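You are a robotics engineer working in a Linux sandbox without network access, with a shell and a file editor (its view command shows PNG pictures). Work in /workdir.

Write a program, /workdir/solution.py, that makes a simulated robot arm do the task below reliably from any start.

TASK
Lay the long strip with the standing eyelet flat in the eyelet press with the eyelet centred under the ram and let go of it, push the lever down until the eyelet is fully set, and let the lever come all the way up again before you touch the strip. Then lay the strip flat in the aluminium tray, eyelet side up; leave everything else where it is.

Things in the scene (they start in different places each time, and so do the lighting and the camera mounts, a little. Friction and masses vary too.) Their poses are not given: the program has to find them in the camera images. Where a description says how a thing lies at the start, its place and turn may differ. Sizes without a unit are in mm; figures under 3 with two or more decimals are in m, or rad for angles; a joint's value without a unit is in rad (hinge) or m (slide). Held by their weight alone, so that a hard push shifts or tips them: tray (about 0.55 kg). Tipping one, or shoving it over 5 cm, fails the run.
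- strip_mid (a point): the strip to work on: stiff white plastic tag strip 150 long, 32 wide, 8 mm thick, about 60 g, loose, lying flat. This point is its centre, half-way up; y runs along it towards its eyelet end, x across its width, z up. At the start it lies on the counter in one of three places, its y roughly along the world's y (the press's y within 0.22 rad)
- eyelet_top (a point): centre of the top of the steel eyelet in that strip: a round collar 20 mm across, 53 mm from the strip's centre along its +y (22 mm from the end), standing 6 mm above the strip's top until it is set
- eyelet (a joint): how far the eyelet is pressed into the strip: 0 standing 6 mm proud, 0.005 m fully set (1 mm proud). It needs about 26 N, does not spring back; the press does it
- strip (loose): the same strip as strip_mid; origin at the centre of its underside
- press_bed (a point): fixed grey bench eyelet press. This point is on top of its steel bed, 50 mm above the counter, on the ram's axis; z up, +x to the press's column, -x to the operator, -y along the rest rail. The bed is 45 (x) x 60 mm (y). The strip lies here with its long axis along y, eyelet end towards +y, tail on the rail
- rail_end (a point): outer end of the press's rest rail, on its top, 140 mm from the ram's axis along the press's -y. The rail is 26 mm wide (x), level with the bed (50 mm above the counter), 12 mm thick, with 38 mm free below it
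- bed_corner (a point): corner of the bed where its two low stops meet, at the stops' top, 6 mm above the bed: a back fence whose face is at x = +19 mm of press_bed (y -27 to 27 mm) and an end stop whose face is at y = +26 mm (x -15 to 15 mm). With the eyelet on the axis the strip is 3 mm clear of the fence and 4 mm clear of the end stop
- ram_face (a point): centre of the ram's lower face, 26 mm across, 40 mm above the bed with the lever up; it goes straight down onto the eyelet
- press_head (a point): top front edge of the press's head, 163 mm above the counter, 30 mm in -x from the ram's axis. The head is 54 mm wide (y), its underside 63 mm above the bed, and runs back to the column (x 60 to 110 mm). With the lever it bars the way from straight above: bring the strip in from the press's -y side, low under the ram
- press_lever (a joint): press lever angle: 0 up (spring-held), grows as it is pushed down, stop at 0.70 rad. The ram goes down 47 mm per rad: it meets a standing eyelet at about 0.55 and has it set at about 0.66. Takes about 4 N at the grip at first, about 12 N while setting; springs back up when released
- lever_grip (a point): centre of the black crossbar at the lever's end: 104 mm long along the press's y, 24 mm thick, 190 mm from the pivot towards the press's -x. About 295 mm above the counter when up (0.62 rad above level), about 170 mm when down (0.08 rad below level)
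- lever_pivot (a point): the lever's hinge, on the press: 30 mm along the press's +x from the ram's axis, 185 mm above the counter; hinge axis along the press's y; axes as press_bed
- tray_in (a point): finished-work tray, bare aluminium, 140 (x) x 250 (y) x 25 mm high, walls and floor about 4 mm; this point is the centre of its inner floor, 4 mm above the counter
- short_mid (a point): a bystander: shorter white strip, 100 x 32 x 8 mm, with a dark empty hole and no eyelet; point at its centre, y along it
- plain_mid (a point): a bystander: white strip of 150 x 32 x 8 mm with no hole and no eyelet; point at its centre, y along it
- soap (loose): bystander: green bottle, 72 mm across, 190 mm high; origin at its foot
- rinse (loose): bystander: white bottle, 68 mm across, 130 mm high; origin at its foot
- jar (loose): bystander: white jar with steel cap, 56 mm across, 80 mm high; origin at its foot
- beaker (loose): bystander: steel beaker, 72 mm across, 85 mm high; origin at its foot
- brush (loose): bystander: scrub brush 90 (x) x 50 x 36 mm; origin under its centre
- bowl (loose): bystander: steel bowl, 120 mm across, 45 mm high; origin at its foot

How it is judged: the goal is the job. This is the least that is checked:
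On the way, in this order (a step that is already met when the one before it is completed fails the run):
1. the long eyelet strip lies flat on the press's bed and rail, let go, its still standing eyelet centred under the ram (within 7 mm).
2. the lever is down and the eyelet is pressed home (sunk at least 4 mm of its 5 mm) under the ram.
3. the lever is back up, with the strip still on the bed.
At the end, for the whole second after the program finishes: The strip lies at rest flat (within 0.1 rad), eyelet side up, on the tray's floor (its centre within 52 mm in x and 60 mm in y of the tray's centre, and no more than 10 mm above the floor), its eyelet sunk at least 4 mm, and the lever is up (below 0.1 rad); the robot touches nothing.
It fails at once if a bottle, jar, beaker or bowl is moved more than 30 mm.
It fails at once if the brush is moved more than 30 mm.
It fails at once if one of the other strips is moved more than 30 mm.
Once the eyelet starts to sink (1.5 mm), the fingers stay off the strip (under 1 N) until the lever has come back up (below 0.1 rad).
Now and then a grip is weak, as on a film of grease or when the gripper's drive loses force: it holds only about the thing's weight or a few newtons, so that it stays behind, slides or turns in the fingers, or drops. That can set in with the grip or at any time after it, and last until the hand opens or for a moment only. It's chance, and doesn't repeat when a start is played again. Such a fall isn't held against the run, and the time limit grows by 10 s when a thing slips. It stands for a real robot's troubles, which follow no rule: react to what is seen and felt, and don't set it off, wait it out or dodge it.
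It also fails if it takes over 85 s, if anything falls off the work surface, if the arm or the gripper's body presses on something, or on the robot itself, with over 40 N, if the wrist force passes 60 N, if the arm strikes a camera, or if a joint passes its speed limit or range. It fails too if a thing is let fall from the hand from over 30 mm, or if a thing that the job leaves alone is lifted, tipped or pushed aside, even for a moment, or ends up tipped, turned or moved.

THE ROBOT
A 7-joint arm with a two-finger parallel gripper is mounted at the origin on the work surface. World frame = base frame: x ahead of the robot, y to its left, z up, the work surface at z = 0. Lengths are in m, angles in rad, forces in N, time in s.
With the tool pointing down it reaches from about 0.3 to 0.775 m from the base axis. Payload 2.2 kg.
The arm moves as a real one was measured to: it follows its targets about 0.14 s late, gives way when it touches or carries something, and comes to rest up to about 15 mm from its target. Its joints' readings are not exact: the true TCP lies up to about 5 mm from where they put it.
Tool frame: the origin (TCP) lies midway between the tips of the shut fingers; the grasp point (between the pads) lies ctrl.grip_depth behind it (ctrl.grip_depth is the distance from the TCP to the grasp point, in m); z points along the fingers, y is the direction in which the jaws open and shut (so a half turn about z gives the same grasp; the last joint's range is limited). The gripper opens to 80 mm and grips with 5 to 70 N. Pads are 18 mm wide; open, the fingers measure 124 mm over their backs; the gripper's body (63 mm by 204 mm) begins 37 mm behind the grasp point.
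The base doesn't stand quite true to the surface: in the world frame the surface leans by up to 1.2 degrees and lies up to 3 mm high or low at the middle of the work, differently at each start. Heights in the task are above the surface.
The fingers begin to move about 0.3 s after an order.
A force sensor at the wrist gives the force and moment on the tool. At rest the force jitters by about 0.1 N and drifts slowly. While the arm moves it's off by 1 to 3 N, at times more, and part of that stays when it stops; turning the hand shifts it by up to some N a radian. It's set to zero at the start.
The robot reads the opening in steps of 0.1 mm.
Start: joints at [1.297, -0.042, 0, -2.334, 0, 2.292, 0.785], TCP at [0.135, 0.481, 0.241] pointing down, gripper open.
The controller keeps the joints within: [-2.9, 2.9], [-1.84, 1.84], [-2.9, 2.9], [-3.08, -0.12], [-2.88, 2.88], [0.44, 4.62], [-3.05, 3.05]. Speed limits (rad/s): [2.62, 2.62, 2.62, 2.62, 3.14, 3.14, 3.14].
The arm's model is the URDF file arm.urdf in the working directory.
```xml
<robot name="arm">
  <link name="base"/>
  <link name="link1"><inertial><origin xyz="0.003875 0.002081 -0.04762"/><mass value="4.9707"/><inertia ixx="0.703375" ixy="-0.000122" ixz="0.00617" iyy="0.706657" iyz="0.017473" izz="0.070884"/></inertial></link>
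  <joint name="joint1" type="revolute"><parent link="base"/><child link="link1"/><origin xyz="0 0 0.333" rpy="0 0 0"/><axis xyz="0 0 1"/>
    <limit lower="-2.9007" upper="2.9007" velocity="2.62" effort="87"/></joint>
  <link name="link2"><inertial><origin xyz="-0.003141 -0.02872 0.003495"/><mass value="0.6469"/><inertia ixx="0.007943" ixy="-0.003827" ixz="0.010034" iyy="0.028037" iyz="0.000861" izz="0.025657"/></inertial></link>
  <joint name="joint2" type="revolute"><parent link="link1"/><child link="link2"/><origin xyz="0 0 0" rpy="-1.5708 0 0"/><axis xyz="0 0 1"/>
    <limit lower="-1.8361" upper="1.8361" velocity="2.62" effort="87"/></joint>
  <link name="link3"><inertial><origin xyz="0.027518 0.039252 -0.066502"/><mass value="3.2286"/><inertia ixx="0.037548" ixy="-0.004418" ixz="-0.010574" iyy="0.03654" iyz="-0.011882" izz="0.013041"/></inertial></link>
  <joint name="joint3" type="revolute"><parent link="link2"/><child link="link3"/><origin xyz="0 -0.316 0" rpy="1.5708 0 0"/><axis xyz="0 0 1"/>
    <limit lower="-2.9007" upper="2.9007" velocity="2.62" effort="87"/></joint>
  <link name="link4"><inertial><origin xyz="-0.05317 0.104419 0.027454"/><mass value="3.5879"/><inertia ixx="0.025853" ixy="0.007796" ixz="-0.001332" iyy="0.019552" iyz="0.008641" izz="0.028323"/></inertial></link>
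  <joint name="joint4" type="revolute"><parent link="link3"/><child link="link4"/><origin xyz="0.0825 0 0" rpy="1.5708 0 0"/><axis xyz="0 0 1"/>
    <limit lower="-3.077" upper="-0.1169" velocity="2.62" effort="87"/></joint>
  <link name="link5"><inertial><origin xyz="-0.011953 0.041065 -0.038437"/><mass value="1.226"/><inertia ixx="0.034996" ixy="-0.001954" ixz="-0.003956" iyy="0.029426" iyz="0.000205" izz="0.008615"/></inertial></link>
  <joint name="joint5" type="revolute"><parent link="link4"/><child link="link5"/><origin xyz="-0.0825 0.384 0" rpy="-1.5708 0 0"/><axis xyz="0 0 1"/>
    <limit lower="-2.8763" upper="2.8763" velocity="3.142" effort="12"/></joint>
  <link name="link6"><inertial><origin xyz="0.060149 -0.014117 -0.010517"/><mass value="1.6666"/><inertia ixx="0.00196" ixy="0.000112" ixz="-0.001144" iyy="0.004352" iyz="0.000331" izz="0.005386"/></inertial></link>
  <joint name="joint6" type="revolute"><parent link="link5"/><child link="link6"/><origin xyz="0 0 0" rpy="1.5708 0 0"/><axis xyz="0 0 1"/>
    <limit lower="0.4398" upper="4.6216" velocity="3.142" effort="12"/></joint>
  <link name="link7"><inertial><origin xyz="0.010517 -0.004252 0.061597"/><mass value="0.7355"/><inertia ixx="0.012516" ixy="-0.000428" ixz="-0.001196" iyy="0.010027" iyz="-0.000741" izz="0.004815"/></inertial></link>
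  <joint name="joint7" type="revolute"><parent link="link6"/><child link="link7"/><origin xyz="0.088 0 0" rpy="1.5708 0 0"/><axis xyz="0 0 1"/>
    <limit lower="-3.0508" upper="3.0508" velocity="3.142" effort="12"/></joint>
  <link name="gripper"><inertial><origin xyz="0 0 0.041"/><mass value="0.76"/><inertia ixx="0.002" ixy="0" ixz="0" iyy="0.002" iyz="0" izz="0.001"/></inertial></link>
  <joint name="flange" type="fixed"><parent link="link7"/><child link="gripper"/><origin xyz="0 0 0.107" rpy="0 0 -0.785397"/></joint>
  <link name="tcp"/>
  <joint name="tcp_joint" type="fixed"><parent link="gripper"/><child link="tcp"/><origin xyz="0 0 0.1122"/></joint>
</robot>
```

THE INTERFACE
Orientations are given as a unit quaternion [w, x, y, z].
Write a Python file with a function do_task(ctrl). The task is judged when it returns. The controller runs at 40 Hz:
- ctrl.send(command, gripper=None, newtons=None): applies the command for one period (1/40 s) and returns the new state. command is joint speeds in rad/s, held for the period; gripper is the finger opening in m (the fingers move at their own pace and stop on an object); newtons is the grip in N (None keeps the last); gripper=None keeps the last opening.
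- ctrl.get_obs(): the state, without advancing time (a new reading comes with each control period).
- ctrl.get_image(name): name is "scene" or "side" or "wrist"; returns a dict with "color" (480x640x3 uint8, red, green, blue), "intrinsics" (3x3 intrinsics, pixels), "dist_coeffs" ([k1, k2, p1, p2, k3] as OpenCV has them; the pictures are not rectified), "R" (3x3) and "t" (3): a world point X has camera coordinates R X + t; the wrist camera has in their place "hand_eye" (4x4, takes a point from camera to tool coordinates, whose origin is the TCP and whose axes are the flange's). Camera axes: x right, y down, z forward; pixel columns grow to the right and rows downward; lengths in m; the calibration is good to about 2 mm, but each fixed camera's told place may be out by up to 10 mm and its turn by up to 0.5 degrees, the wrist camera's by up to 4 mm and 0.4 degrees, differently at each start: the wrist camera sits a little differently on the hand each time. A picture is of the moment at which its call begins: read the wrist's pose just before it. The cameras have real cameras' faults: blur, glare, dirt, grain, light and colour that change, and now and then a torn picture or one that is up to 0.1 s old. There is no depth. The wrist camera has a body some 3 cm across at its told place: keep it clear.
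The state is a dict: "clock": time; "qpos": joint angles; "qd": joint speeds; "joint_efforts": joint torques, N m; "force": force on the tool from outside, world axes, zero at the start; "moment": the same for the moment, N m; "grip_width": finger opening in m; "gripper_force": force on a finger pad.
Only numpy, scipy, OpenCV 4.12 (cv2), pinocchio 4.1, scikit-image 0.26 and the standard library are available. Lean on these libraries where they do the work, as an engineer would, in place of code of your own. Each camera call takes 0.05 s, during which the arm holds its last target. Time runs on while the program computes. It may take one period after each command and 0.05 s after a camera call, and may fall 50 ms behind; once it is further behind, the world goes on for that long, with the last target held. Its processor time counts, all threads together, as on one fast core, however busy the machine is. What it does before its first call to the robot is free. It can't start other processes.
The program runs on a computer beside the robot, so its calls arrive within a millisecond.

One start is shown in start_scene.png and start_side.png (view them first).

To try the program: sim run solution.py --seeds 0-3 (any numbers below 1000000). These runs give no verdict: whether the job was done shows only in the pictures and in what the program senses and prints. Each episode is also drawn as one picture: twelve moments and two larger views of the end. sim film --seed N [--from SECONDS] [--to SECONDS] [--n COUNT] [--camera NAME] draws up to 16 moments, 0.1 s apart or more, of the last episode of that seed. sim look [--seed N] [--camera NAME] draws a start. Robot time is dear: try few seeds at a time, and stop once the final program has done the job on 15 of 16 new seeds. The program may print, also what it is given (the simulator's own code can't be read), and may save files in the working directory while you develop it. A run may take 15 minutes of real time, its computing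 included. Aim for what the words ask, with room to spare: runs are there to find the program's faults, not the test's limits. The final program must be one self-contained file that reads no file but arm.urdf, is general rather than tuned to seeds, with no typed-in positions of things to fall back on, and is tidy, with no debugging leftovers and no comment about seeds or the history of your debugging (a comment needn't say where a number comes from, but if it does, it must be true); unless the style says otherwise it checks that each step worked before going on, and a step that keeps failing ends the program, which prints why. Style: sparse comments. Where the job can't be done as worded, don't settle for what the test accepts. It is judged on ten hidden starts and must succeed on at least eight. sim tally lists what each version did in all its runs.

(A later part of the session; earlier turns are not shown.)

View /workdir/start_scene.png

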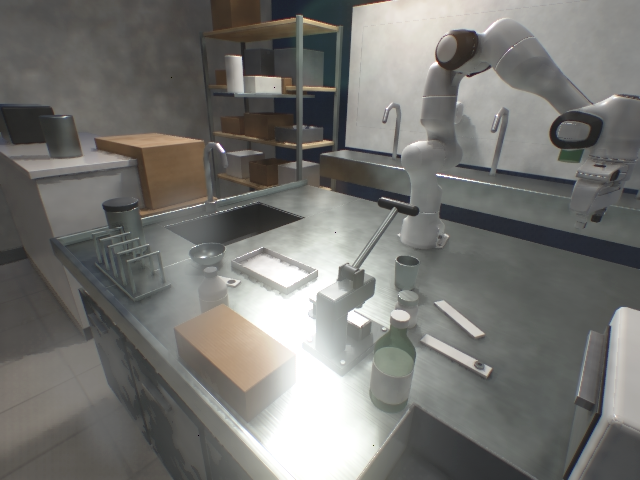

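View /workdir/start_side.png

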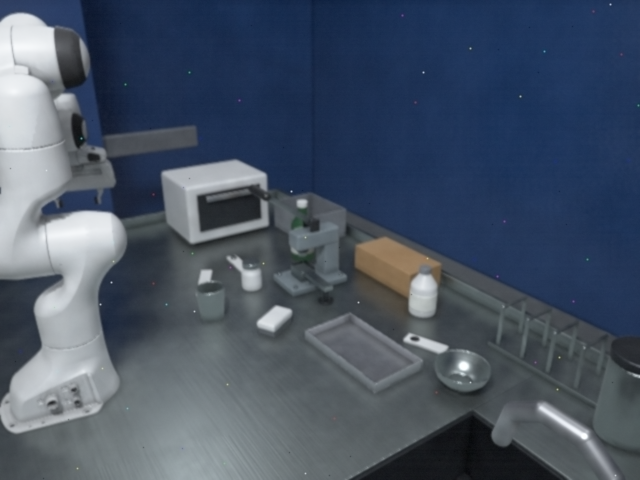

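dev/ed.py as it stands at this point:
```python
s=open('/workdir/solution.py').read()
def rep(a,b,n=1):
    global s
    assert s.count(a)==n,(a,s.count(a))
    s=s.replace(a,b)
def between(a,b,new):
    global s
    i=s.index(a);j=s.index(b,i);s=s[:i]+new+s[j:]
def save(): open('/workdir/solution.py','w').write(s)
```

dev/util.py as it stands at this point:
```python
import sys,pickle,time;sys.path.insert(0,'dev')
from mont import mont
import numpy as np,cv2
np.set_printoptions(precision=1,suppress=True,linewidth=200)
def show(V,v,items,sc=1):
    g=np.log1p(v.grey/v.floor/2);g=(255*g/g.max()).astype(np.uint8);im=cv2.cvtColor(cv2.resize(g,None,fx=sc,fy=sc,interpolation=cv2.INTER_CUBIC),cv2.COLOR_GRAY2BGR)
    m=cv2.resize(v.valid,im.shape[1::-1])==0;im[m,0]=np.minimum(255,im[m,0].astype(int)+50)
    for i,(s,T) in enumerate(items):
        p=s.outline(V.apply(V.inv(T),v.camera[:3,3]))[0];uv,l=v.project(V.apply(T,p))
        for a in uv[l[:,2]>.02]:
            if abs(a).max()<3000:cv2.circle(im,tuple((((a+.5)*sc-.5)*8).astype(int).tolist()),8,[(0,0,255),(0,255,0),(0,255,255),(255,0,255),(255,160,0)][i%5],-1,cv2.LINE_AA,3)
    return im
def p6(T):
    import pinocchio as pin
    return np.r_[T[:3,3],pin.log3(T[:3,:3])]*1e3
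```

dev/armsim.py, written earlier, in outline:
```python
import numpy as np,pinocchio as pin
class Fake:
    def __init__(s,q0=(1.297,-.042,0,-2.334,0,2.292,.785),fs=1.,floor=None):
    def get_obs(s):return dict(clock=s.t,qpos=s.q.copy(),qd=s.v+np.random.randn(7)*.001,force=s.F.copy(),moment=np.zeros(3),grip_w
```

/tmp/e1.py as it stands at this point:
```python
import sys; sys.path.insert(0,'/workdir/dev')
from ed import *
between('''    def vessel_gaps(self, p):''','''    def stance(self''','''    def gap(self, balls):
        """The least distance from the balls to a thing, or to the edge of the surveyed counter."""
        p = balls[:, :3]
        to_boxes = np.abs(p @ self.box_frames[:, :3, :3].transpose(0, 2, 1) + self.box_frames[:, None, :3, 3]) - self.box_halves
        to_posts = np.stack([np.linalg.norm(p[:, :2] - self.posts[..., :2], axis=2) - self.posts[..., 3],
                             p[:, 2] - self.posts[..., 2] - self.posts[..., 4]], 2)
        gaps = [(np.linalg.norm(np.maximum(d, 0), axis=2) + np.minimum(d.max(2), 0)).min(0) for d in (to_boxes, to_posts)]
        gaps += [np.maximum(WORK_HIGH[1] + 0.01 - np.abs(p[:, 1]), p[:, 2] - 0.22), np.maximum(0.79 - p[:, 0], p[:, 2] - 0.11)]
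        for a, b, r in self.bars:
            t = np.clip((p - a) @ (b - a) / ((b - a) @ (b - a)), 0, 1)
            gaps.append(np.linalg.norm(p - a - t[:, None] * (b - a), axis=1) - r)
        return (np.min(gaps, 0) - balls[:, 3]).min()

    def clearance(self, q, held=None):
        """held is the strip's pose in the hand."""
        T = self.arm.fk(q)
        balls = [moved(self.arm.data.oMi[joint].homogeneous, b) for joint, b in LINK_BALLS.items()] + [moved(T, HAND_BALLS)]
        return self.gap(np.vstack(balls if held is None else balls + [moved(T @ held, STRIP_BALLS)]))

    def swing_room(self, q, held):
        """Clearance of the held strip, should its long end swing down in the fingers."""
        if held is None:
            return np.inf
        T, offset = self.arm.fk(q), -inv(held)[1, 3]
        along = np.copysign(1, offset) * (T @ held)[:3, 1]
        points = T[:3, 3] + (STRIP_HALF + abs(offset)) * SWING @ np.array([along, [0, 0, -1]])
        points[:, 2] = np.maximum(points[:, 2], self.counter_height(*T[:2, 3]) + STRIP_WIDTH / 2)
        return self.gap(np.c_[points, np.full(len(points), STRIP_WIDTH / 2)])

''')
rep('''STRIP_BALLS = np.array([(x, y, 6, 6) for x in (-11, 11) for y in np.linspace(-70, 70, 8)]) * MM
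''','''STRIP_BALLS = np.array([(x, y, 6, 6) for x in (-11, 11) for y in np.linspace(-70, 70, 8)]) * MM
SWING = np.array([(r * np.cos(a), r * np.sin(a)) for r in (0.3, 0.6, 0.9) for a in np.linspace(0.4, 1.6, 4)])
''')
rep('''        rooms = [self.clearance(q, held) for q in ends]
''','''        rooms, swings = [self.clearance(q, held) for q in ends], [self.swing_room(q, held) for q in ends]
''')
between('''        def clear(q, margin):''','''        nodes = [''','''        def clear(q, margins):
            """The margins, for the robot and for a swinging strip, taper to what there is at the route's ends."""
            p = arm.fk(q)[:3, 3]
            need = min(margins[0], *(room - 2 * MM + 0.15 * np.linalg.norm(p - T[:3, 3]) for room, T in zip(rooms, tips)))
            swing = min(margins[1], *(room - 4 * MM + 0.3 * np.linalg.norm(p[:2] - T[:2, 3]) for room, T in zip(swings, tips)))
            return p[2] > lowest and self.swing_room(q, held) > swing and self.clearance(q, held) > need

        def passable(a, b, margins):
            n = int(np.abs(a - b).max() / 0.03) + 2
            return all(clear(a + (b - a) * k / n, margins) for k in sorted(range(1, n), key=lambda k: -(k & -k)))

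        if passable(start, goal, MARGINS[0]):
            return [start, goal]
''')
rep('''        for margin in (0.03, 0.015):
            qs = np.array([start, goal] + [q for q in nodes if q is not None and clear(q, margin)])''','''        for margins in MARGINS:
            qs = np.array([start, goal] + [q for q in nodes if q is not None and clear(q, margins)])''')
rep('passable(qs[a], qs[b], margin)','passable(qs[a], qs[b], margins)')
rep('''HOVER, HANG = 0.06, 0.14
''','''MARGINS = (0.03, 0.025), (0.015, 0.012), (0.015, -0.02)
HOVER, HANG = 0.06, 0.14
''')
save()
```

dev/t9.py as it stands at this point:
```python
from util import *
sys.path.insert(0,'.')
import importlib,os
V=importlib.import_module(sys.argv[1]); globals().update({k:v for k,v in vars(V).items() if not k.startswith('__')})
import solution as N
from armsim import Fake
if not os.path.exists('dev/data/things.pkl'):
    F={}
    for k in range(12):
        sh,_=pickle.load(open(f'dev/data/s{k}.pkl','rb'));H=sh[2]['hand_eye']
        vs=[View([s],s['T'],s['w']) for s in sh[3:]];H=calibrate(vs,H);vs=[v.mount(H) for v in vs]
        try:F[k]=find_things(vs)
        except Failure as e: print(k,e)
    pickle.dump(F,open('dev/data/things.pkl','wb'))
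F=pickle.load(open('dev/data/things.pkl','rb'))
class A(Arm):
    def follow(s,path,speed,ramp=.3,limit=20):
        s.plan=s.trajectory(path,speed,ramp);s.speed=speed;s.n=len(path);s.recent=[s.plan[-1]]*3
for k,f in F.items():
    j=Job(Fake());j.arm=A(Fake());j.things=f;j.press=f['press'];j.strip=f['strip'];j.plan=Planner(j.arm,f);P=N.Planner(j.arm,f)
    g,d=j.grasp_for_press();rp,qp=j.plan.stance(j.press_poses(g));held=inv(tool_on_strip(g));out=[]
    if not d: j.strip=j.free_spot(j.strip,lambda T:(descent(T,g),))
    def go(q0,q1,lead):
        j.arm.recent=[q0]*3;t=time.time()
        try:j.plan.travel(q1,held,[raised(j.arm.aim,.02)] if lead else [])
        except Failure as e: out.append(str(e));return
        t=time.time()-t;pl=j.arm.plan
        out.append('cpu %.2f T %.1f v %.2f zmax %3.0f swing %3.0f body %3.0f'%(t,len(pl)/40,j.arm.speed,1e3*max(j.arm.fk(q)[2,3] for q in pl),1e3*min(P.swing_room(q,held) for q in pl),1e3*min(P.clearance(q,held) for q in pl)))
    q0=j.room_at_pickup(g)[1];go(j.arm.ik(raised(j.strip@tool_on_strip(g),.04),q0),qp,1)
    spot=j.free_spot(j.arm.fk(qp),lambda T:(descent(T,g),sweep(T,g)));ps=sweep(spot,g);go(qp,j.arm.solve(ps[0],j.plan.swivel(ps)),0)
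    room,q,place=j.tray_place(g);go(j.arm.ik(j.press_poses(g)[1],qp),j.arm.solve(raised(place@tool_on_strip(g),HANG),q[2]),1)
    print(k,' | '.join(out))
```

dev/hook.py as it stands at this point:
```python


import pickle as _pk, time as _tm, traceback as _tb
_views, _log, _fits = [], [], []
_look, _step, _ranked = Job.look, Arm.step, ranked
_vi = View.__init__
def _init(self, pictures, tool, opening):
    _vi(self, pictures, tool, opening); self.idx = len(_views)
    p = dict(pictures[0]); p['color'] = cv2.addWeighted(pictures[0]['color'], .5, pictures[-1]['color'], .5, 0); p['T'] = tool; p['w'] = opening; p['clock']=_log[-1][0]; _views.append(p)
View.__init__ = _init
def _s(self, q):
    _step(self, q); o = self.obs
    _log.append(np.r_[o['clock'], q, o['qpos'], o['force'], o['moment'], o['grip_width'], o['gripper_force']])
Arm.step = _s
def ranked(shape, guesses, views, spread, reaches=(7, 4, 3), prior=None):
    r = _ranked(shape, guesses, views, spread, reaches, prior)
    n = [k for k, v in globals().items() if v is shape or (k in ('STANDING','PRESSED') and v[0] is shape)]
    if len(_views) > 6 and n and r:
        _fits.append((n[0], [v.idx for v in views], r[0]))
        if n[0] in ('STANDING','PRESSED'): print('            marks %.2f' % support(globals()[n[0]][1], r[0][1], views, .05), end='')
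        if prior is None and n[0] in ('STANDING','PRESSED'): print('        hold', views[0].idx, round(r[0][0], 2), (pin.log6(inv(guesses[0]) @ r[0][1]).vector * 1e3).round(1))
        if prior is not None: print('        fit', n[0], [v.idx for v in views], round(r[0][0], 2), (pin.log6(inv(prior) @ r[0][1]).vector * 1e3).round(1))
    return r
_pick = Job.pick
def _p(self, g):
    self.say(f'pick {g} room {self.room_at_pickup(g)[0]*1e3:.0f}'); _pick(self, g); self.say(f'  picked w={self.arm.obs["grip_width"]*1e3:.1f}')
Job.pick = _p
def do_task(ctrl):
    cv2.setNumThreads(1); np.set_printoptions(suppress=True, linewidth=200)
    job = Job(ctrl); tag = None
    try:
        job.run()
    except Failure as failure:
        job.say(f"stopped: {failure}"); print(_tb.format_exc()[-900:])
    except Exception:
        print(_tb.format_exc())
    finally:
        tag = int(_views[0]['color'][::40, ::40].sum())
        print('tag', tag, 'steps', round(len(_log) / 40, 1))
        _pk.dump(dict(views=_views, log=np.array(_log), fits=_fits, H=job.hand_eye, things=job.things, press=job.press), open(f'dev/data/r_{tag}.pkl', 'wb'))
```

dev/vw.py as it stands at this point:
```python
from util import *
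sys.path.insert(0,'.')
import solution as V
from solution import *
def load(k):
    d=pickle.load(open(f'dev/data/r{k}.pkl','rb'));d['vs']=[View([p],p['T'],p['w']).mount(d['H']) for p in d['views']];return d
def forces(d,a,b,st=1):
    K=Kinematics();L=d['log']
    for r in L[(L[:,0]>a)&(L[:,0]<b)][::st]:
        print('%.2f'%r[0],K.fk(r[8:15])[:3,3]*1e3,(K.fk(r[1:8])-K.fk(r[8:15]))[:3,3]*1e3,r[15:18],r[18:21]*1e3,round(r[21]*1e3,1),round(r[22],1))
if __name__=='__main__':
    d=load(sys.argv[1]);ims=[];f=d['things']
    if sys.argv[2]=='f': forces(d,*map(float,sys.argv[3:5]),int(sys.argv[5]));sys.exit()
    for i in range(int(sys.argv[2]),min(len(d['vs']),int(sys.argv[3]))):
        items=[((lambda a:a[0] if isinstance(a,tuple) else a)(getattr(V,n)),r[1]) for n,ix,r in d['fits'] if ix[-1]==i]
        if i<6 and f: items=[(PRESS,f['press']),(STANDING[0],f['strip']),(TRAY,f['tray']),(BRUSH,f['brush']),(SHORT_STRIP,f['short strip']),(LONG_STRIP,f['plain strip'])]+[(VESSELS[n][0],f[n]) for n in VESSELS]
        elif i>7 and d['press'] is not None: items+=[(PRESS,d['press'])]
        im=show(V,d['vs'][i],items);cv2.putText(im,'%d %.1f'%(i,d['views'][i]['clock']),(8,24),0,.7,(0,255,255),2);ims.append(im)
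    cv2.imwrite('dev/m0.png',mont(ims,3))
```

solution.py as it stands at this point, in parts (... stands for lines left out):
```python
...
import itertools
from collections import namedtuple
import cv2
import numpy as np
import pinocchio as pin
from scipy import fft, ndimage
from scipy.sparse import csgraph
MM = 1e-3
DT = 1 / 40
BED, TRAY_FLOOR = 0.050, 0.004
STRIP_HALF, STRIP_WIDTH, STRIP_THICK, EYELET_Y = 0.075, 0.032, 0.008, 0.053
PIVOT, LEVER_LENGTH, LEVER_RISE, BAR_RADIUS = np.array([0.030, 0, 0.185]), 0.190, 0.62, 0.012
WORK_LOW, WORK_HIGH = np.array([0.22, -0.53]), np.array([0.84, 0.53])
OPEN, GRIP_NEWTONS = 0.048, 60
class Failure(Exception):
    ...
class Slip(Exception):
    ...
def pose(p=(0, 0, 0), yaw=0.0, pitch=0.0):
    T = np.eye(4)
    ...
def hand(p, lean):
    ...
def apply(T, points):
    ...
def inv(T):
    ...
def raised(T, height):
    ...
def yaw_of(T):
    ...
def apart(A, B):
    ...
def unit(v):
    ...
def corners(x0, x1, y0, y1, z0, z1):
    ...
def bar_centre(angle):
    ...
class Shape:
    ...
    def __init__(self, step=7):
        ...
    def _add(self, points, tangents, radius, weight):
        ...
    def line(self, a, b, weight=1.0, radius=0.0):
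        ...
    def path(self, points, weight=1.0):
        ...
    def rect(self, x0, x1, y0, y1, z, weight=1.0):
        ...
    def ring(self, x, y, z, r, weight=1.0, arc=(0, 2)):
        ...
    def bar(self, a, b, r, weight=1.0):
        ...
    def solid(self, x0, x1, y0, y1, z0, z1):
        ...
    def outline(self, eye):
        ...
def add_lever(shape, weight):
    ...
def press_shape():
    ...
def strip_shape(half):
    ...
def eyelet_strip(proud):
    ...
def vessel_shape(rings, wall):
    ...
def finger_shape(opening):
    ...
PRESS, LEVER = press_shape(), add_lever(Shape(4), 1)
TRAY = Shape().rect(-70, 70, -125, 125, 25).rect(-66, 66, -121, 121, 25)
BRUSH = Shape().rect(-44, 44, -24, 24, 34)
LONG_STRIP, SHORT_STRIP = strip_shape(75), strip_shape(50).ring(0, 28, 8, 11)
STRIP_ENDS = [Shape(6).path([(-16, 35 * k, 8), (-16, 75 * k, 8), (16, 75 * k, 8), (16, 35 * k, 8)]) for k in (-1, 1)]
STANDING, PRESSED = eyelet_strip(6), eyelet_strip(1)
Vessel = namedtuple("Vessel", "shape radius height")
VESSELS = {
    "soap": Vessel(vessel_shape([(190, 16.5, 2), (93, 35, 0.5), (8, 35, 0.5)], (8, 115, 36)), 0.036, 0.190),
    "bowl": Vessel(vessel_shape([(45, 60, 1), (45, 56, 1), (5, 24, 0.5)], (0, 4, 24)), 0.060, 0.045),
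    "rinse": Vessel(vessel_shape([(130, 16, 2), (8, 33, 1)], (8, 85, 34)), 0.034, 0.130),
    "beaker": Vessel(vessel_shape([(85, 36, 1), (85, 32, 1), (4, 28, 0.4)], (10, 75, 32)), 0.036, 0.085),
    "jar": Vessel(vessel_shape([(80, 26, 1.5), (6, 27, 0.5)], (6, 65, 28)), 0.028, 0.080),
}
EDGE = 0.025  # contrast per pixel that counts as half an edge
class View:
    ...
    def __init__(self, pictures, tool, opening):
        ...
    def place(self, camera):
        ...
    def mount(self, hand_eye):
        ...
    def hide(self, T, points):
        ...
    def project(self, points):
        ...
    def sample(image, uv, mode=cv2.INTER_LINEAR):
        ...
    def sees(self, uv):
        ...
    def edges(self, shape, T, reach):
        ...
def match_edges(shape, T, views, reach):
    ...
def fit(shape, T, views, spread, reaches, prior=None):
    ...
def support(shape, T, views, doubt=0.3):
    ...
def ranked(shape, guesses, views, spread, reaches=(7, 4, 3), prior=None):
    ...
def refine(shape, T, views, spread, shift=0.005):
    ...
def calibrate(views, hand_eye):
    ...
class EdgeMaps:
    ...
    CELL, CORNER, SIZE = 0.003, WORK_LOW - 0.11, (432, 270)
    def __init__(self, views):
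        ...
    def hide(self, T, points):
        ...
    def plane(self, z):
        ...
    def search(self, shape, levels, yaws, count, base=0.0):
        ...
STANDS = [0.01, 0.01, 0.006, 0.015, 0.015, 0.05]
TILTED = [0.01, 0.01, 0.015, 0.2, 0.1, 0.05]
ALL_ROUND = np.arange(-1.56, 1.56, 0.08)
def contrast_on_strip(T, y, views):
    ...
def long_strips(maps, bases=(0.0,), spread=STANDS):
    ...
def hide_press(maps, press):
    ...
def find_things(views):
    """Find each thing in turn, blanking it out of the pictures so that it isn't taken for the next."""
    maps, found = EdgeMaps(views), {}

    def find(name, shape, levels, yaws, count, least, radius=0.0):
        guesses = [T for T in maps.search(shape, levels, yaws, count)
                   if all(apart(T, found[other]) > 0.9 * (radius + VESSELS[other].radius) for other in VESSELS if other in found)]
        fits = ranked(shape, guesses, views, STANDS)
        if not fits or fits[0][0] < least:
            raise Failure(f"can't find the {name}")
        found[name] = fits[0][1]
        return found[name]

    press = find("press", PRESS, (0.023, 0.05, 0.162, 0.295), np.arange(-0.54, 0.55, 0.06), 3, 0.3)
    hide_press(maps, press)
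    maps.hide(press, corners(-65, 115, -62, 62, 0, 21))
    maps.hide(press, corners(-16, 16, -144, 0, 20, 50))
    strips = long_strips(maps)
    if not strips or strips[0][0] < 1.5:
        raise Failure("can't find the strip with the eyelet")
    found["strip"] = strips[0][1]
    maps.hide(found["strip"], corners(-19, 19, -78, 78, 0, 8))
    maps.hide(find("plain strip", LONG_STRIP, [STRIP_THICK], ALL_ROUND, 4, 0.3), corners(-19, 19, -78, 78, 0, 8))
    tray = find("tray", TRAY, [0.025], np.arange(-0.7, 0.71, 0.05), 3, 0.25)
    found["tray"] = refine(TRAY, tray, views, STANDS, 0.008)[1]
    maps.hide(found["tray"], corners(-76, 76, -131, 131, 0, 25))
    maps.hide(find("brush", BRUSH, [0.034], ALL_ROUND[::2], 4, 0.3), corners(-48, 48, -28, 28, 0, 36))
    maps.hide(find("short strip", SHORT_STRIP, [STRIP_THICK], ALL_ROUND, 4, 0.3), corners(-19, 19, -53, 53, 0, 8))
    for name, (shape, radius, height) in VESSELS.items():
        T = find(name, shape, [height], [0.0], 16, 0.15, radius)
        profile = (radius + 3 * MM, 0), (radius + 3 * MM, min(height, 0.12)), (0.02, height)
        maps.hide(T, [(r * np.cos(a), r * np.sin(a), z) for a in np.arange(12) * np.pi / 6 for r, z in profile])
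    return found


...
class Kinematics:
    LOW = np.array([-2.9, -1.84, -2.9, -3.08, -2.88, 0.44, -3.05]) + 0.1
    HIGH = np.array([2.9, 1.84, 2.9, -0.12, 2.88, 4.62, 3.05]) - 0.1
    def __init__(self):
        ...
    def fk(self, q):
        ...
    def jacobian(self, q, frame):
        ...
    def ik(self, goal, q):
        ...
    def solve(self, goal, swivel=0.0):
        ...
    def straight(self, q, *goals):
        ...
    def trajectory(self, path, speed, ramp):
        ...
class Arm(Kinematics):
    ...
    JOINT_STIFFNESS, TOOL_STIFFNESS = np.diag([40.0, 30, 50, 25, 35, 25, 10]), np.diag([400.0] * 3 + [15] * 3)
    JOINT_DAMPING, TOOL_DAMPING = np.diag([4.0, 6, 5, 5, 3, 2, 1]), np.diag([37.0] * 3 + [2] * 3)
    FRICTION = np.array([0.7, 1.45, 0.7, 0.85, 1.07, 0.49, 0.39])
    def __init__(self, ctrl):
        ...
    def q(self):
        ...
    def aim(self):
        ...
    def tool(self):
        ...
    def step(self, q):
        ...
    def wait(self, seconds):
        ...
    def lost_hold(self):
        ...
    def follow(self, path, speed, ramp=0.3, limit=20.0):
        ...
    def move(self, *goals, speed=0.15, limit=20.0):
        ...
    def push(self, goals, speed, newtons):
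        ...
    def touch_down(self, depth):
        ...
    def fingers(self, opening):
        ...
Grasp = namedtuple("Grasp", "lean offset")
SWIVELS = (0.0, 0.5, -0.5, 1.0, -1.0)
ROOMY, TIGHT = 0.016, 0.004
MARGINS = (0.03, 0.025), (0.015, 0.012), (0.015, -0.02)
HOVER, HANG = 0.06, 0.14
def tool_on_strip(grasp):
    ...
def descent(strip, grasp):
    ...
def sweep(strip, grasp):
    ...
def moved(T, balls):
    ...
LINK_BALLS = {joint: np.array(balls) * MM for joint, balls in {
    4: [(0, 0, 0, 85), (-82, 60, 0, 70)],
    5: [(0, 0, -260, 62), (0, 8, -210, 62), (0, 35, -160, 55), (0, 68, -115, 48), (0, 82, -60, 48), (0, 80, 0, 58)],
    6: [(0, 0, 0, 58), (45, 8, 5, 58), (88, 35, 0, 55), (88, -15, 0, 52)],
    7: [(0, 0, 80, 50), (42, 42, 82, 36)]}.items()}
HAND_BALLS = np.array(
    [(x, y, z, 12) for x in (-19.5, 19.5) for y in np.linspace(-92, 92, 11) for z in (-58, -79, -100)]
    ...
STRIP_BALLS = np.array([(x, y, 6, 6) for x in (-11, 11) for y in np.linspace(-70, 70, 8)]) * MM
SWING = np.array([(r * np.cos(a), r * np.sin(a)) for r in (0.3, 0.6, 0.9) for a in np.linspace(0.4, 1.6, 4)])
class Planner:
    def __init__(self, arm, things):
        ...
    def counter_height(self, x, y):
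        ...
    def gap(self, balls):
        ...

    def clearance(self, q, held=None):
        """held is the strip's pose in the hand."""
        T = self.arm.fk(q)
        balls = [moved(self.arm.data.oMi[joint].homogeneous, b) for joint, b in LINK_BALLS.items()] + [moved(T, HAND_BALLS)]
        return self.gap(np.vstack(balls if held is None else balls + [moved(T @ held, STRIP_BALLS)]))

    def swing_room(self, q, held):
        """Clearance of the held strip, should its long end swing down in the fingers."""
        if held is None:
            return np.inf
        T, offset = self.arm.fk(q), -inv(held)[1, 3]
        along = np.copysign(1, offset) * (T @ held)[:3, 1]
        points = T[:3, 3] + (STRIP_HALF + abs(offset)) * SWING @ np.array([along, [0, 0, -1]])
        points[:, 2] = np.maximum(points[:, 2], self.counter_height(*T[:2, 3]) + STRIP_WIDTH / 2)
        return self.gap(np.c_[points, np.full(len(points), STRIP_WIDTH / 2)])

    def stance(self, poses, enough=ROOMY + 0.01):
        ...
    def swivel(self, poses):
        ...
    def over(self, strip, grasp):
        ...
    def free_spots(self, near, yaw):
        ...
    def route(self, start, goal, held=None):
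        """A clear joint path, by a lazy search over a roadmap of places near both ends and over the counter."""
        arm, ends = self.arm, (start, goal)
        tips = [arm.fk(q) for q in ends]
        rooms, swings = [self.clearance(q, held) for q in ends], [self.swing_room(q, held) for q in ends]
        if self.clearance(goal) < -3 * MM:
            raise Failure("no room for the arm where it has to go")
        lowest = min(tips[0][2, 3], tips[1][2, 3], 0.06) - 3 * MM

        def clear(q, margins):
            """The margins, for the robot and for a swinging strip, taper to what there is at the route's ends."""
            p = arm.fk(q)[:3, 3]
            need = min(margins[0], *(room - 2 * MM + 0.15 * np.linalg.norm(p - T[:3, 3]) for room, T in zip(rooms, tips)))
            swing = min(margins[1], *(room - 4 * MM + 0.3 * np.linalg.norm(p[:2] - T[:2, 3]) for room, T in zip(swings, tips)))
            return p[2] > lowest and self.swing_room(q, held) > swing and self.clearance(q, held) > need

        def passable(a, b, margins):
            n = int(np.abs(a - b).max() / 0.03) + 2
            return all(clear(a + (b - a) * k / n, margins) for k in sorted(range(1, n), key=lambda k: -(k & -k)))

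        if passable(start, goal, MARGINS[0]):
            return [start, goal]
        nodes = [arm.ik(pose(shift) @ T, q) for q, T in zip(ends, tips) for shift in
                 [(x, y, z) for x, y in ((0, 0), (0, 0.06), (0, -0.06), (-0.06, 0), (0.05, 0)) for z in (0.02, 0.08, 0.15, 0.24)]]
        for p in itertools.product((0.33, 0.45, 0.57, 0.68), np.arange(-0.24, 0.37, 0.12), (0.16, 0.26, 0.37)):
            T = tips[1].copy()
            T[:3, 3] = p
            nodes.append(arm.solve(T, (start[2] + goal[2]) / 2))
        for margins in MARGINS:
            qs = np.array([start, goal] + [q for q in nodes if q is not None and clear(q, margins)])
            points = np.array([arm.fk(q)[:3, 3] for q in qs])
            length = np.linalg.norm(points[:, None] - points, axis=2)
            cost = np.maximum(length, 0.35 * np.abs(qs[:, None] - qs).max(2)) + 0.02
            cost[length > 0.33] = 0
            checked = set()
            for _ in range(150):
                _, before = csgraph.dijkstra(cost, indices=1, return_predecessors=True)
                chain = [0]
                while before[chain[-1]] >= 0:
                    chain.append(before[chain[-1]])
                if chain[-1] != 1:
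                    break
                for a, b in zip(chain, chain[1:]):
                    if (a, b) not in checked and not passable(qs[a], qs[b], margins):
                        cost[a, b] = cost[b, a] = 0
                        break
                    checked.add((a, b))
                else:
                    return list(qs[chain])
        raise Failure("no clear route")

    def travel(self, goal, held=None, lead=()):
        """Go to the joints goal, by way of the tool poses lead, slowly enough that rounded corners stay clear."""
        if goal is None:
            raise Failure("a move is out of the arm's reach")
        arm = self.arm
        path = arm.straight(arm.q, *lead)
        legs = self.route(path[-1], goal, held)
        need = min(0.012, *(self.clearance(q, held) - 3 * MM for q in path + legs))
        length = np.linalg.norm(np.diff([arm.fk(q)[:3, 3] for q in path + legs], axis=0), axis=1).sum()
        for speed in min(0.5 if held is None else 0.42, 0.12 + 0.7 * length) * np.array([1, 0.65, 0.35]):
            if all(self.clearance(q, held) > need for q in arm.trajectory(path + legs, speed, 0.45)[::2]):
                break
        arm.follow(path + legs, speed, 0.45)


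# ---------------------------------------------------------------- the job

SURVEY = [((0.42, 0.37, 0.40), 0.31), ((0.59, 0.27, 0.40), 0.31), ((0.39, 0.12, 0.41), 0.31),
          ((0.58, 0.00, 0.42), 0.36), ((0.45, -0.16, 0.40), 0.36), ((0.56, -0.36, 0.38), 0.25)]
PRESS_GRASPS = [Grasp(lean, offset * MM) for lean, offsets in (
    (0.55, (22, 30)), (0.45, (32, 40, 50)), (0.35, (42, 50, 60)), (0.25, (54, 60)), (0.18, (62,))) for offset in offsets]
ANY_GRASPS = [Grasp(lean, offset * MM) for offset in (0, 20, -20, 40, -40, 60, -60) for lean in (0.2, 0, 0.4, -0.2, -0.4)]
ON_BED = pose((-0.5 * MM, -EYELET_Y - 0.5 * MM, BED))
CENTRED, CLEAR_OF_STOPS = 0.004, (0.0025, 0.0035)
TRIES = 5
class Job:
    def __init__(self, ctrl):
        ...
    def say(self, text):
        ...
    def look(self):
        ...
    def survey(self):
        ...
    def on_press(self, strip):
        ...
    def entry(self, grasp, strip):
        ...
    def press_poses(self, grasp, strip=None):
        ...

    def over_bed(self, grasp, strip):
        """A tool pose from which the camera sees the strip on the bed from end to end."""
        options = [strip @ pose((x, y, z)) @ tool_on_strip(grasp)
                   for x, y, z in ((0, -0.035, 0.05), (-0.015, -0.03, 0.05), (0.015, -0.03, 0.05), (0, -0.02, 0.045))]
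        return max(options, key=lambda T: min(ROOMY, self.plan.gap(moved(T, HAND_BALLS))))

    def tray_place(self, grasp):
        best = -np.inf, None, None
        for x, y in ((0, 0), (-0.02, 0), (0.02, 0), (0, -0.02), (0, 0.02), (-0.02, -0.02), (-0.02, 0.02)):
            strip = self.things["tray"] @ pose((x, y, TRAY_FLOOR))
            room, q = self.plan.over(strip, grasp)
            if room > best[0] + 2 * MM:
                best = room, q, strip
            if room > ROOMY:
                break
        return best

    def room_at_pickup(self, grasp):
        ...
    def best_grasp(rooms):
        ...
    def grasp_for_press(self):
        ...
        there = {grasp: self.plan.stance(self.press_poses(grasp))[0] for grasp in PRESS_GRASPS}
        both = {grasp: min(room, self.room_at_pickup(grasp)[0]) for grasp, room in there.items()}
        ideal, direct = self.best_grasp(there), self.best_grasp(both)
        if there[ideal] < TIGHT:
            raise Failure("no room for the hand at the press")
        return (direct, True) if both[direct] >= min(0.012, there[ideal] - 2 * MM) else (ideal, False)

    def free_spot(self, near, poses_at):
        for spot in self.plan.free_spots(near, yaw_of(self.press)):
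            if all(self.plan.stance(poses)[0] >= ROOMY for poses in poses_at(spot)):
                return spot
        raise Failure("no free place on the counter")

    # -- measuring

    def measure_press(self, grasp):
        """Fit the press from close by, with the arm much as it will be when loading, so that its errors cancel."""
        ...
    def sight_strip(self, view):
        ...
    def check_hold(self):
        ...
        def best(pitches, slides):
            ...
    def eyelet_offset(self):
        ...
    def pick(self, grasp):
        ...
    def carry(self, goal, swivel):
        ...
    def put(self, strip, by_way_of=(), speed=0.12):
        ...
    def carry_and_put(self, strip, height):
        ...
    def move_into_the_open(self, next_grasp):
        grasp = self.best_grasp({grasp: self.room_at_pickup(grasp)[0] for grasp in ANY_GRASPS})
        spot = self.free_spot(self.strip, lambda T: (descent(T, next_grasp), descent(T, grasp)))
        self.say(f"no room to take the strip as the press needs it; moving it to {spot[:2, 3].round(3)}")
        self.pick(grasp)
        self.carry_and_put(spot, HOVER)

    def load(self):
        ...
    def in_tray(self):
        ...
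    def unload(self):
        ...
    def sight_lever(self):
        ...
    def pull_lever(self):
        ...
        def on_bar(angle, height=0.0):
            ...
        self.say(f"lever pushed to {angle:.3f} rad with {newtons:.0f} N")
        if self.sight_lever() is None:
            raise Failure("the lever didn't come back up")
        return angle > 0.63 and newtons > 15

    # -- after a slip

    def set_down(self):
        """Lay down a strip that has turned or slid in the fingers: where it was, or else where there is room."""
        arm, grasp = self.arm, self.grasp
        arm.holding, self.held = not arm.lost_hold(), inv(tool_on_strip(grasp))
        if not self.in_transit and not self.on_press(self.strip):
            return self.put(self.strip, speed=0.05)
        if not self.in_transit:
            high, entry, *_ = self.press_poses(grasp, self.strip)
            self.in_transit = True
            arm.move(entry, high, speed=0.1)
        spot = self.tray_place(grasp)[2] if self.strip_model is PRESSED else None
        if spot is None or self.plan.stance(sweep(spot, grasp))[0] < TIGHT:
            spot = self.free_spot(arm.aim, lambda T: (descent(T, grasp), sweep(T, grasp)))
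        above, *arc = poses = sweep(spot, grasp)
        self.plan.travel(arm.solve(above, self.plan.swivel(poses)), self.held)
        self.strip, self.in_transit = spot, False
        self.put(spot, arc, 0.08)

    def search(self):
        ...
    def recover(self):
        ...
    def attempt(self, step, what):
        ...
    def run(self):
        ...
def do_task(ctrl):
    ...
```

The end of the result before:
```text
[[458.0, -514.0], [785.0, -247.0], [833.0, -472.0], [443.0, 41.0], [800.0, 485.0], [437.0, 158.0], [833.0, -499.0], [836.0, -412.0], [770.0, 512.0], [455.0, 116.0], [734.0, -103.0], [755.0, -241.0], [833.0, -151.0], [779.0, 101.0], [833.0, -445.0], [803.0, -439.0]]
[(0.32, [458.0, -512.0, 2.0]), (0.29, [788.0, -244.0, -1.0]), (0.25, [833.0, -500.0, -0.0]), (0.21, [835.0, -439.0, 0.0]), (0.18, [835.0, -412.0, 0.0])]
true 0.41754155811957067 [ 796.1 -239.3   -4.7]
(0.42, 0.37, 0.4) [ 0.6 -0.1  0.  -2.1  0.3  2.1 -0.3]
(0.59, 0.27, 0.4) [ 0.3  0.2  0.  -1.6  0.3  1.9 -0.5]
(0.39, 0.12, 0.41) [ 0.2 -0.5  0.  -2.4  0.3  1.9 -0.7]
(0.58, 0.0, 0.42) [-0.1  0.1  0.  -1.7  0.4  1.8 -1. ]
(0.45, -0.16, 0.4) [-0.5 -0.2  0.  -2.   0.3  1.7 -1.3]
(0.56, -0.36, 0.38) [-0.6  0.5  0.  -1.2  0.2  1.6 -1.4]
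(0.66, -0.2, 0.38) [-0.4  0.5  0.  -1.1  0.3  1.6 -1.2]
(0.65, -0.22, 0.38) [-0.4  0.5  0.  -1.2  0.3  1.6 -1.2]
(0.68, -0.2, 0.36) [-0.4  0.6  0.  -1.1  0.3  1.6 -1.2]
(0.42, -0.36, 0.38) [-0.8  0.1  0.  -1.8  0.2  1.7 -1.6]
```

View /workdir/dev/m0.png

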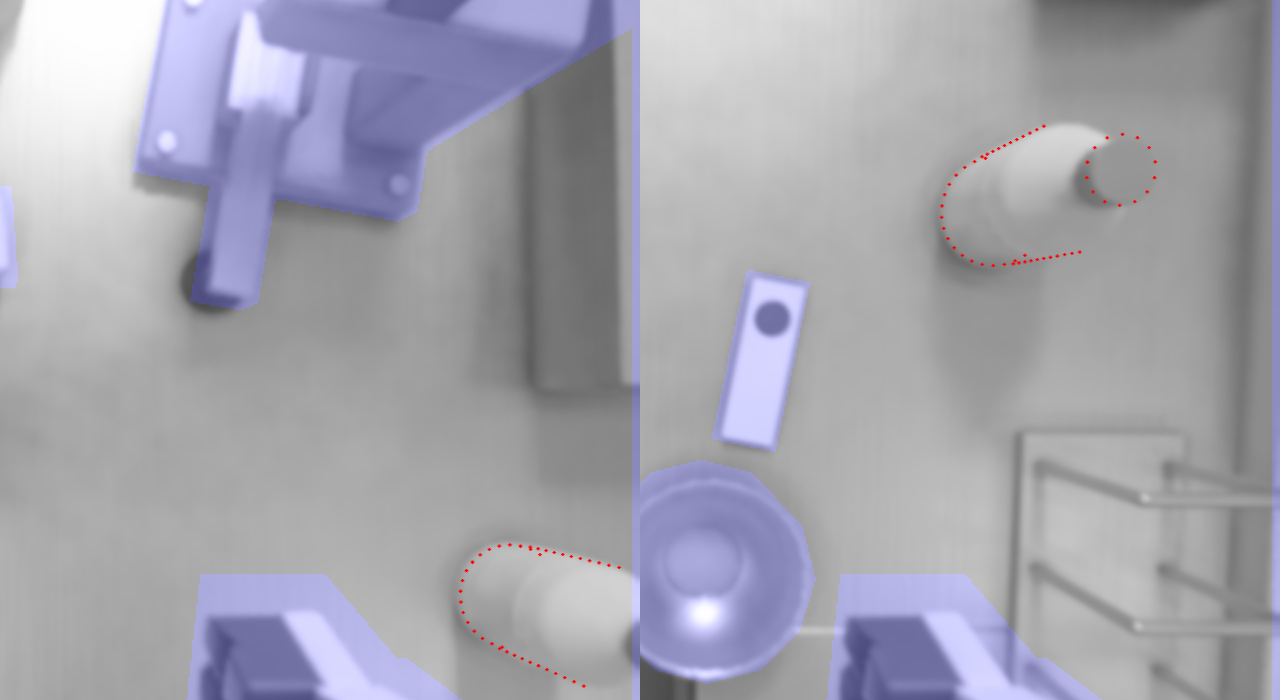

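```bash
cd /workdir && cat > /tmp/e2.py <<'P'
import sys; sys.path.insert(0,'/workdir/dev')
from ed import *
rep('''        fits = ranked(shape, guesses, views, STANDS)
        if not fits or fits[0][0] < least:
            raise Failure(f"can't find the {name}")
        found[name] = fits[0][1]
        return found[name]
''','''        fits = ranked(shape, guesses, views, STANDS)
        fits += [refine(shape, T, views, STANDS, 0.008) for score, T in fits[:3] if score > 0.7 * fits[0][0]]
        score, found[name] = max(fits, key=lambda found: found[0], default=(0, None))
        if score < least:
            raise Failure(f"can't find the {name}")
        return found[name]
''')
rep('''    tray = find("tray", TRAY, [0.025], np.arange(-0.7, 0.71, 0.05), 3, 0.25)
    found["tray"] = refine(TRAY, tray, views, STANDS, 0.008)[1]
    maps.hide(found["tray"], corners(-76, 76, -131, 131, 0, 25))
''','''    maps.hide(find("tray", TRAY, [0.025], np.arange(-0.7, 0.71, 0.05), 3, 0.25), corners(-76, 76, -131, 131, 0, 25))
''')
rep('''          ((0.58, 0.00, 0.42), 0.36), ((0.45, -0.16, 0.40), 0.36), ((0.56, -0.36, 0.38), 0.25)]''',
'''          ((0.58, 0.00, 0.42), 0.36), ((0.45, -0.16, 0.40), 0.36), ((0.54, -0.36, 0.38), 0.25), ((0.65, -0.24, 0.38), 0.28)]''')
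rep('''    def swing_room(self, q, held):''','''    def swing_room(self, T, held):''')
rep('''        T, offset = self.arm.fk(q), -inv(held)[1, 3]
''','''        offset = -inv(held)[1, 3]
''')
rep('''[self.swing_room(q, held) for q in ends]''','''[self.swing_room(T, held) for T in tips]''')
rep('''            p = arm.fk(q)[:3, 3]
            need = min(margins[0]''','''            tool = arm.fk(q)
            p = tool[:3, 3]
            need = min(margins[0]''')
rep('self.swing_room(q, held) > swing','self.swing_room(tool, held) > swing')
rep('''    def free_spot(self, near, poses_at):
        for spot in self.plan.free_spots(near, yaw_of(self.press)):
            if all(self.plan.stance(poses)[0] >= ROOMY for poses in poses_at(spot)):
                return spot
''','''    def free_spot(self, near, suits):
        for spot in self.plan.free_spots(near, yaw_of(self.press)):
            if suits(spot):
                return spot
''')
rep('''self.free_spot(self.strip, lambda T: (descent(T, next_grasp), descent(T, grasp)))''',
    '''self.free_spot(self.strip, lambda T: all(self.plan.over(T, g)[0] >= ROOMY for g in (next_grasp, grasp)))''')
rep('''        spot = self.tray_place(grasp)[2] if self.strip_model is PRESSED else None
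        if spot is None or self.plan.stance(sweep(spot, grasp))[0] < TIGHT:
            spot = self.free_spot(arm.aim, lambda T: (descent(T, grasp), sweep(T, grasp)))
''','''        spot = self.tray_place(grasp)[2] if self.strip_model is PRESSED else None
        if spot is None or not self.room_to_sweep(spot, TIGHT):
            spot = self.free_spot(arm.aim, lambda T: self.room_to_sweep(T, ROOMY))
''')
rep('''    def set_down(self):''','''    def room_to_sweep(self, spot, room):
        poses = sweep(spot, self.grasp)
        return (all(min(self.plan.gap(moved(T @ self.held, STRIP_BALLS)), self.plan.swing_room(T, self.held)) > room for T in poses)
                and self.plan.stance(poses + descent(spot, self.grasp))[0] >= room)

    def set_down(self):''')
save()
P
python3 /tmp/e2.py; sed -i 's/len(_views) > 6/len(_views) > 7/' dev/hook.py; sed -i 's/if i<6 and f/if i<7 and f/; s/elif i>7/elif i>8/' dev/vw.py
cat > dev/t13.py <<'P'
from vw import *
import sol_before_swing as O
F={}
for k in range(11):
    d=load(k);t=time.process_time();cv2.setNumThreads(1);f=find_things(d['vs'][:6]);t=time.process_time()-t;F[k]=f
    d=load(k);t0=time.process_time();o=O.find_things(d['vs'][:6]);t0=time.process_time()-t0
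    print(k,'%.2f %.2f'%(t,t0),{n:round(apart(f[n],o[n])*1e3) for n in f})
pickle.dump(F,open('dev/data/things.pkl','wb'))
P
python3 dev/t13.py
python3 - <<'P'
s=open('dev/t9.py').read()
s=s.replace("lambda T:(descent(T,g),))","lambda T:j.plan.over(T,g)[0]>=ROOMY)").replace("lambda T:(descent(T,g),sweep(T,g)))","lambda T:j.room_to_sweep(T,ROOMY))").replace("out=[]\n","out=[];j.grasp=g;j.held=held\n").replace("P.swing_room(q,held)","P.swing_room(j.arm.fk(q),held)")
s=s.replace("print(k,' | '.join(out))","print(k,tuple(g),d,j.room_to_sweep(place,TIGHT),' | '.join(out))")
open('dev/t9.py','w').write(s)
P
python3 dev/t9.py solution
```

```text
0 2.22 1.28 {'press': 1, 'strip': 0, 'plain strip': 0, 'tray': 0, 'brush': 0, 'short strip': 0, 'soap': 1, 'bowl': 0, 'rinse': 0, 'beaker': 0, 'jar': 0}
1 2.06 1.35 {'press': 0, 'strip': 0, 'plain strip': 0, 'tray': 0, 'brush': 0, 'short strip': 0, 'soap': 1, 'bowl': 3, 'rinse': 1, 'beaker': 0, 'jar': 0}
2 2.19 1.40 {'press': 1, 'strip': 0, 'plain strip': 0, 'tray': 0, 'brush': 0, 'short strip': 0, 'soap': 0, 'bowl': 0, 'rinse': 434, 'beaker': 0, 'jar': 2}
3 2.24 1.44 {'press': 1, 'strip': 0, 'plain strip': 0, 'tray': 0, 'brush': 0, 'short strip': 0, 'soap': 0, 'bowl': 4, 'rinse': 0, 'beaker': 0, 'jar': 0}
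4 2.22 1.42 {'press': 0, 'strip': 0, 'plain strip': 0, 'tray': 0, 'brush': 0, 'short strip': 0, 'soap': 2, 'bowl': 0, 'rinse': 0, 'beaker': 0, 'jar': 1}
5 2.41 1.48 {'press': 0, 'strip': 0, 'plain strip': 0, 'tray': 0, 'brush': 1, 'short strip': 0, 'soap': 1, 'bowl': 6, 'rinse': 1, 'beaker': 0, 'jar': 1}
6 2.30 1.42 {'press': 0, 'strip': 0, 'plain strip': 0, 'tray': 0, 'brush': 0, 'short strip': 0, 'soap': 1, 'bowl': 5, 'rinse': 0, 'beaker': 0, 'jar': 3}
7 2.18 1.43 {'press': 0, 'strip': 0, 'plain strip': 0, 'tray': 0, 'brush': 0, 'short strip': 0, 'soap': 0, 'bowl': 0, 'rinse': 0, 'beaker': 0, 'jar': 1}
8 2.43 1.37 {'press': 0, 'strip': 0, 'plain strip': 0, 'tray': 0, 'brush': 0, 'short strip': 0, 'soap': 1, 'bowl': 0, 'rinse': 0, 'beaker': 0, 'jar': 0}
9 2.44 1.48 {'press': 0, 'strip': 0, 'plain strip': 0, 'tray': 0, 'brush': 0, 'short strip': 0, 'soap': 2, 'bowl': 4, 'rinse': 0, 'beaker': 0, 'jar': 2}
10 2.23 1.44 {'press': 2, 'strip': 0, 'plain strip': 0, 'tray': 0, 'brush': 0, 'short strip': 0, 'soap': 1, 'bowl': 0, 'rinse': 0, 'beaker': 0, 'jar': 1}
0 (0.18, 0.062) True True cpu 0.09 T 1.5 v 0.35 zmax 171 swing -14 body  14 | cpu 0.08 T 1.4 v 0.27 zmax 171 swing -12 body  14 | cpu 0.16 T 1.9 v 0.42 zmax 241 swing -29 body  11
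1 (0.55, 0.022) False False cpu 0.21 T 2.3 v 0.42 zmax 353 swing  14 body  14 | cpu 0.09 T 1.4 v 0.37 zmax 170 swing  14 body  14 | cpu 0.08 T 1.4 v 0.32 zmax 162 swing -29 body  11
2 (0.55, 0.022) False False cpu 0.24 T 2.5 v 0.42 zmax 361 swing  13 body  12 | cpu 0.08 T 1.1 v 0.23 zmax 183 swing  13 body  12 | cpu 0.08 T 1.5 v 0.42 zmax 155 swing -28 body  11
3 (0.55, 0.022) False False cpu 0.33 T 2.4 v 0.42 zmax 270 swing  14 body  13 | cpu 0.08 T 1.1 v 0.23 zmax 192 swing  14 body  13 | cpu 0.08 T 1.4 v 0.38 zmax 155 swing -28 body  11
4 (0.55, 0.022) True False cpu 0.30 T 2.7 v 0.42 zmax 357 swing  15 body  15 | cpu 0.14 T 2.1 v 0.42 zmax 262 swing  15 body  15 | cpu 0.08 T 1.4 v 0.32 zmax 158 swing -29 body  11
5 (0.55, 0.022) False False cpu 0.35 T 2.6 v 0.42 zmax 399 swing  13 body  13 | cpu 0.23 T 2.4 v 0.42 zmax 357 swing  13 body  13 | cpu 0.08 T 1.4 v 0.31 zmax 154 swing -29 body  11
6 (0.35, 0.042) True False cpu 0.15 T 2.2 v 0.42 zmax 358 swing  12 body  15 | cpu 0.10 T 1.3 v 0.30 zmax 220 swing  12 body  15 | cpu 0.15 T 1.4 v 0.37 zmax 162 swing -17 body  12
7 (0.55, 0.022) False False cpu 0.21 T 2.3 v 0.42 zmax 270 swing  13 body  13 | cpu 0.08 T 1.4 v 0.31 zmax 171 swing  13 body  13 | cpu 0.08 T 1.3 v 0.30 zmax 155 swing -13 body  11
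8 (0.55, 0.022) False False cpu 0.21 T 2.4 v 0.42 zmax 369 swing  14 body  14 | cpu 0.08 T 1.2 v 0.26 zmax 183 swing  14 body  14 | cpu 0.09 T 1.4 v 0.38 zmax 157 swing -29 body  11
9 (0.35, 0.042) True False cpu 0.02 T 1.3 v 0.28 zmax 168 swing  22 body  16 | cpu 0.01 T 0.8 v 0.16 zmax 168 swing  22 body  16 | cpu 0.11 T 1.4 v 0.39 zmax 213 swing -18 body  14
10 (0.55, 0.022) True False cpu 0.35 T 2.6 v 0.42 zmax 362 swing  14 body  14 | cpu 0.21 T 2.1 v 0.42 zmax 263 swing  14 body  14 | cpu 0.10 T 1.5 v 0.42 zmax 160 swing -29 body  11
```

```bash
cd /workdir && cat > dev/t14.py <<'P'
from util import *
sys.path.insert(0,'.')
from solution import *
from armsim import Fake
F=pickle.load(open('dev/data/things.pkl','rb'))
for k,f in F.items():
    j=Job(Fake());j.things=f;j.press=f['press'];j.strip=j.press@ON_BED;j.plan=Planner(j.arm,f)
    g=j.best_grasp({g: min(j.room_at_pickup(g)[0], j.tray_place(g)[0]) for g in PRESS_GRASPS});j.grasp=g;j.held=inv(tool_on_strip(g))
    place=j.tray_place(g)[2];ps=sweep(place,g)
    print(k,tuple(g),(inv(f['tray'])@place)[:2,3]*1e3,[round(1e3*j.plan.gap(moved(T@j.held,STRIP_BALLS))) for T in ps],[round(1e3*j.plan.swing_room(T,j.held)) for T in ps],round(1e3*j.plan.stance(ps+descent(place,g))[0]))
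P
python3 dev/t14.py
```

```text
0 (0.18, 0.062) [0. 0.] [139, 109, 102, 90, 74, 60, 49, 44] [25, 8, 6, 23, 26, 32, 44, 42] 23
1 (0.45, 0.032) [-0.  0.] [102, 73, 74, 65, 56, 48, 44, 43] [26, -1, 8, 21, 23, 31, 41, 46] 16
2 (0.35, 0.042) [ 0. 20.] [119, 89, 83, 73, 59, 44, 30, 24] [12, -4, -4, 2, 9, 11, 21, 28] 17
3 (0.35, 0.042) [ 0. 20.] [119, 89, 83, 73, 59, 44, 30, 24] [12, -5, -4, 2, 9, 11, 21, 28] 7
4 (0.45, 0.032) [0. 0.] [110, 80, 74, 65, 56, 48, 44, 43] [26, 0, 8, 21, 23, 31, 41, 46] 16
5 (0.45, 0.032) [ 0. -0.] [110, 80, 74, 65, 56, 48, 44, 43] [27, 0, 9, 21, 24, 32, 41, 47] 16
6 (0.35, 0.042) [ 0. 20.] [119, 89, 83, 73, 59, 44, 30, 24] [12, -6, -4, 1, 9, 10, 21, 28] 19
7 (0.45, 0.032) [ 0. 20.] [110, 80, 74, 65, 52, 39, 28, 23] [12, -3, -6, 3, 8, 11, 20, 26] 16
8 (0.45, 0.032) [0. 0.] [110, 80, 74, 65, 56, 48, 44, 43] [25, -1, 7, 21, 22, 30, 40, 46] 16
9 (0.45, 0.032) [0. 0.] [87, 72, 74, 65, 56, 48, 44, 43] [26, -1, 8, 21, 23, 31, 41, 46] 16
10 (0.35, 0.042) [ 0. 20.] [119, 89, 83, 73, 59, 44, 30, 24] [12, -4, -4, 3, 10, 11, 21, 28] 18
```

```bash
cd /workdir && cat > /tmp/e3.py <<'P'
import sys; sys.path.insert(0,'/workdir/dev')
from ed import *
rep('''    def tray_place(self, grasp):
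        best = -np.inf, None, None
        for x, y in ((0, 0), (-0.02, 0), (0.02, 0), (0, -0.02), (0, 0.02), (-0.02, -0.02), (-0.02, 0.02)):
            strip = self.things["tray"] @ pose((x, y, TRAY_FLOOR))
''','''    def tray_spots(self):
        return [self.things["tray"] @ pose((x, y, TRAY_FLOOR)) for y in (0, -0.01, 0.02, -0.02) for x in (0, -0.02, 0.02)]

    def tray_place(self, grasp):
        best = -np.inf, None, None
        for strip in self.tray_spots():
''')
rep('''        spot = self.tray_place(grasp)[2] if self.strip_model is PRESSED else None
        if spot is None or not self.room_to_sweep(spot, TIGHT):
            spot = self.free_spot(arm.aim, lambda T: self.room_to_sweep(T, ROOMY))
''','''        spots = [T for T in self.tray_spots() if self.strip_model is PRESSED and self.room_to_sweep(T, TIGHT)]
        spot = spots[0] if spots else self.free_spot(arm.aim, lambda T: self.room_to_sweep(T, ROOMY))
''')
save()
P
python3 /tmp/e3.py; cat > dev/t14.py <<'P'
from util import *
sys.path.insert(0,'.')
from solution import *
from armsim import Fake
F=pickle.load(open('dev/data/things.pkl','rb'))
for k,f in F.items():
    j=Job(Fake());j.things=f;j.press=f['press'];j.strip=j.press@ON_BED;j.plan=Planner(j.arm,f);t=time.time()
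    g=j.best_grasp({g: min(j.room_at_pickup(g)[0], j.tray_place(g)[0]) for g in PRESS_GRASPS});j.grasp=g;j.held=inv(tool_on_strip(g));t1=time.time()
    print(k,tuple(g),[int(j.room_to_sweep(T,TIGHT)) for T in j.tray_spots()],'%.2f %.2f'%(t1-t,time.time()-t1),[round(1e3*j.plan.over(T,g)[0]) for T in j.tray_spots()])
P
python3 dev/t14.py
```

```text
0 (0.18, 0.062) [1, 1, 1, 1, 1, 1, 0, 0, 0, 1, 1, 1] 0.22 0.08 [23, 6, 6, 23, 6, 6, 23, 6, 6, 23, 6, 6]
1 (0.45, 0.032) [0, 0, 0, 0, 0, 0, 0, 0, 0, 1, 1, 1] 0.22 0.04 [16, 6, 6, 16, 6, 6, 16, 6, 6, 16, 6, 6]
2 (0.35, 0.042) [0, 0, 0, 0, 0, 0, 0, 0, 0, 0, 0, 0] 0.77 0.09 [-2, 0, -5, -12, -10, -15, 17, 6, 6, -22, -20, -25]
Traceback (most recent call last):
  File "/workdir/dev/t14.py", line 9, in <module>
    print(k,tuple(g),[int(j.room_to_sweep(T,TIGHT)) for T in j.tray_spots()],'%.2f %.2f'%(t1-t,time.time()-t1),[round(1e3*j.plan.over(T,g)[0]) for T in j.tray_spots()])
                                                                                                                ~~~~~^^^^^^^^^^^^^^^^^^^^^^^^^
OverflowError: cannot convert float infinity to integer
```

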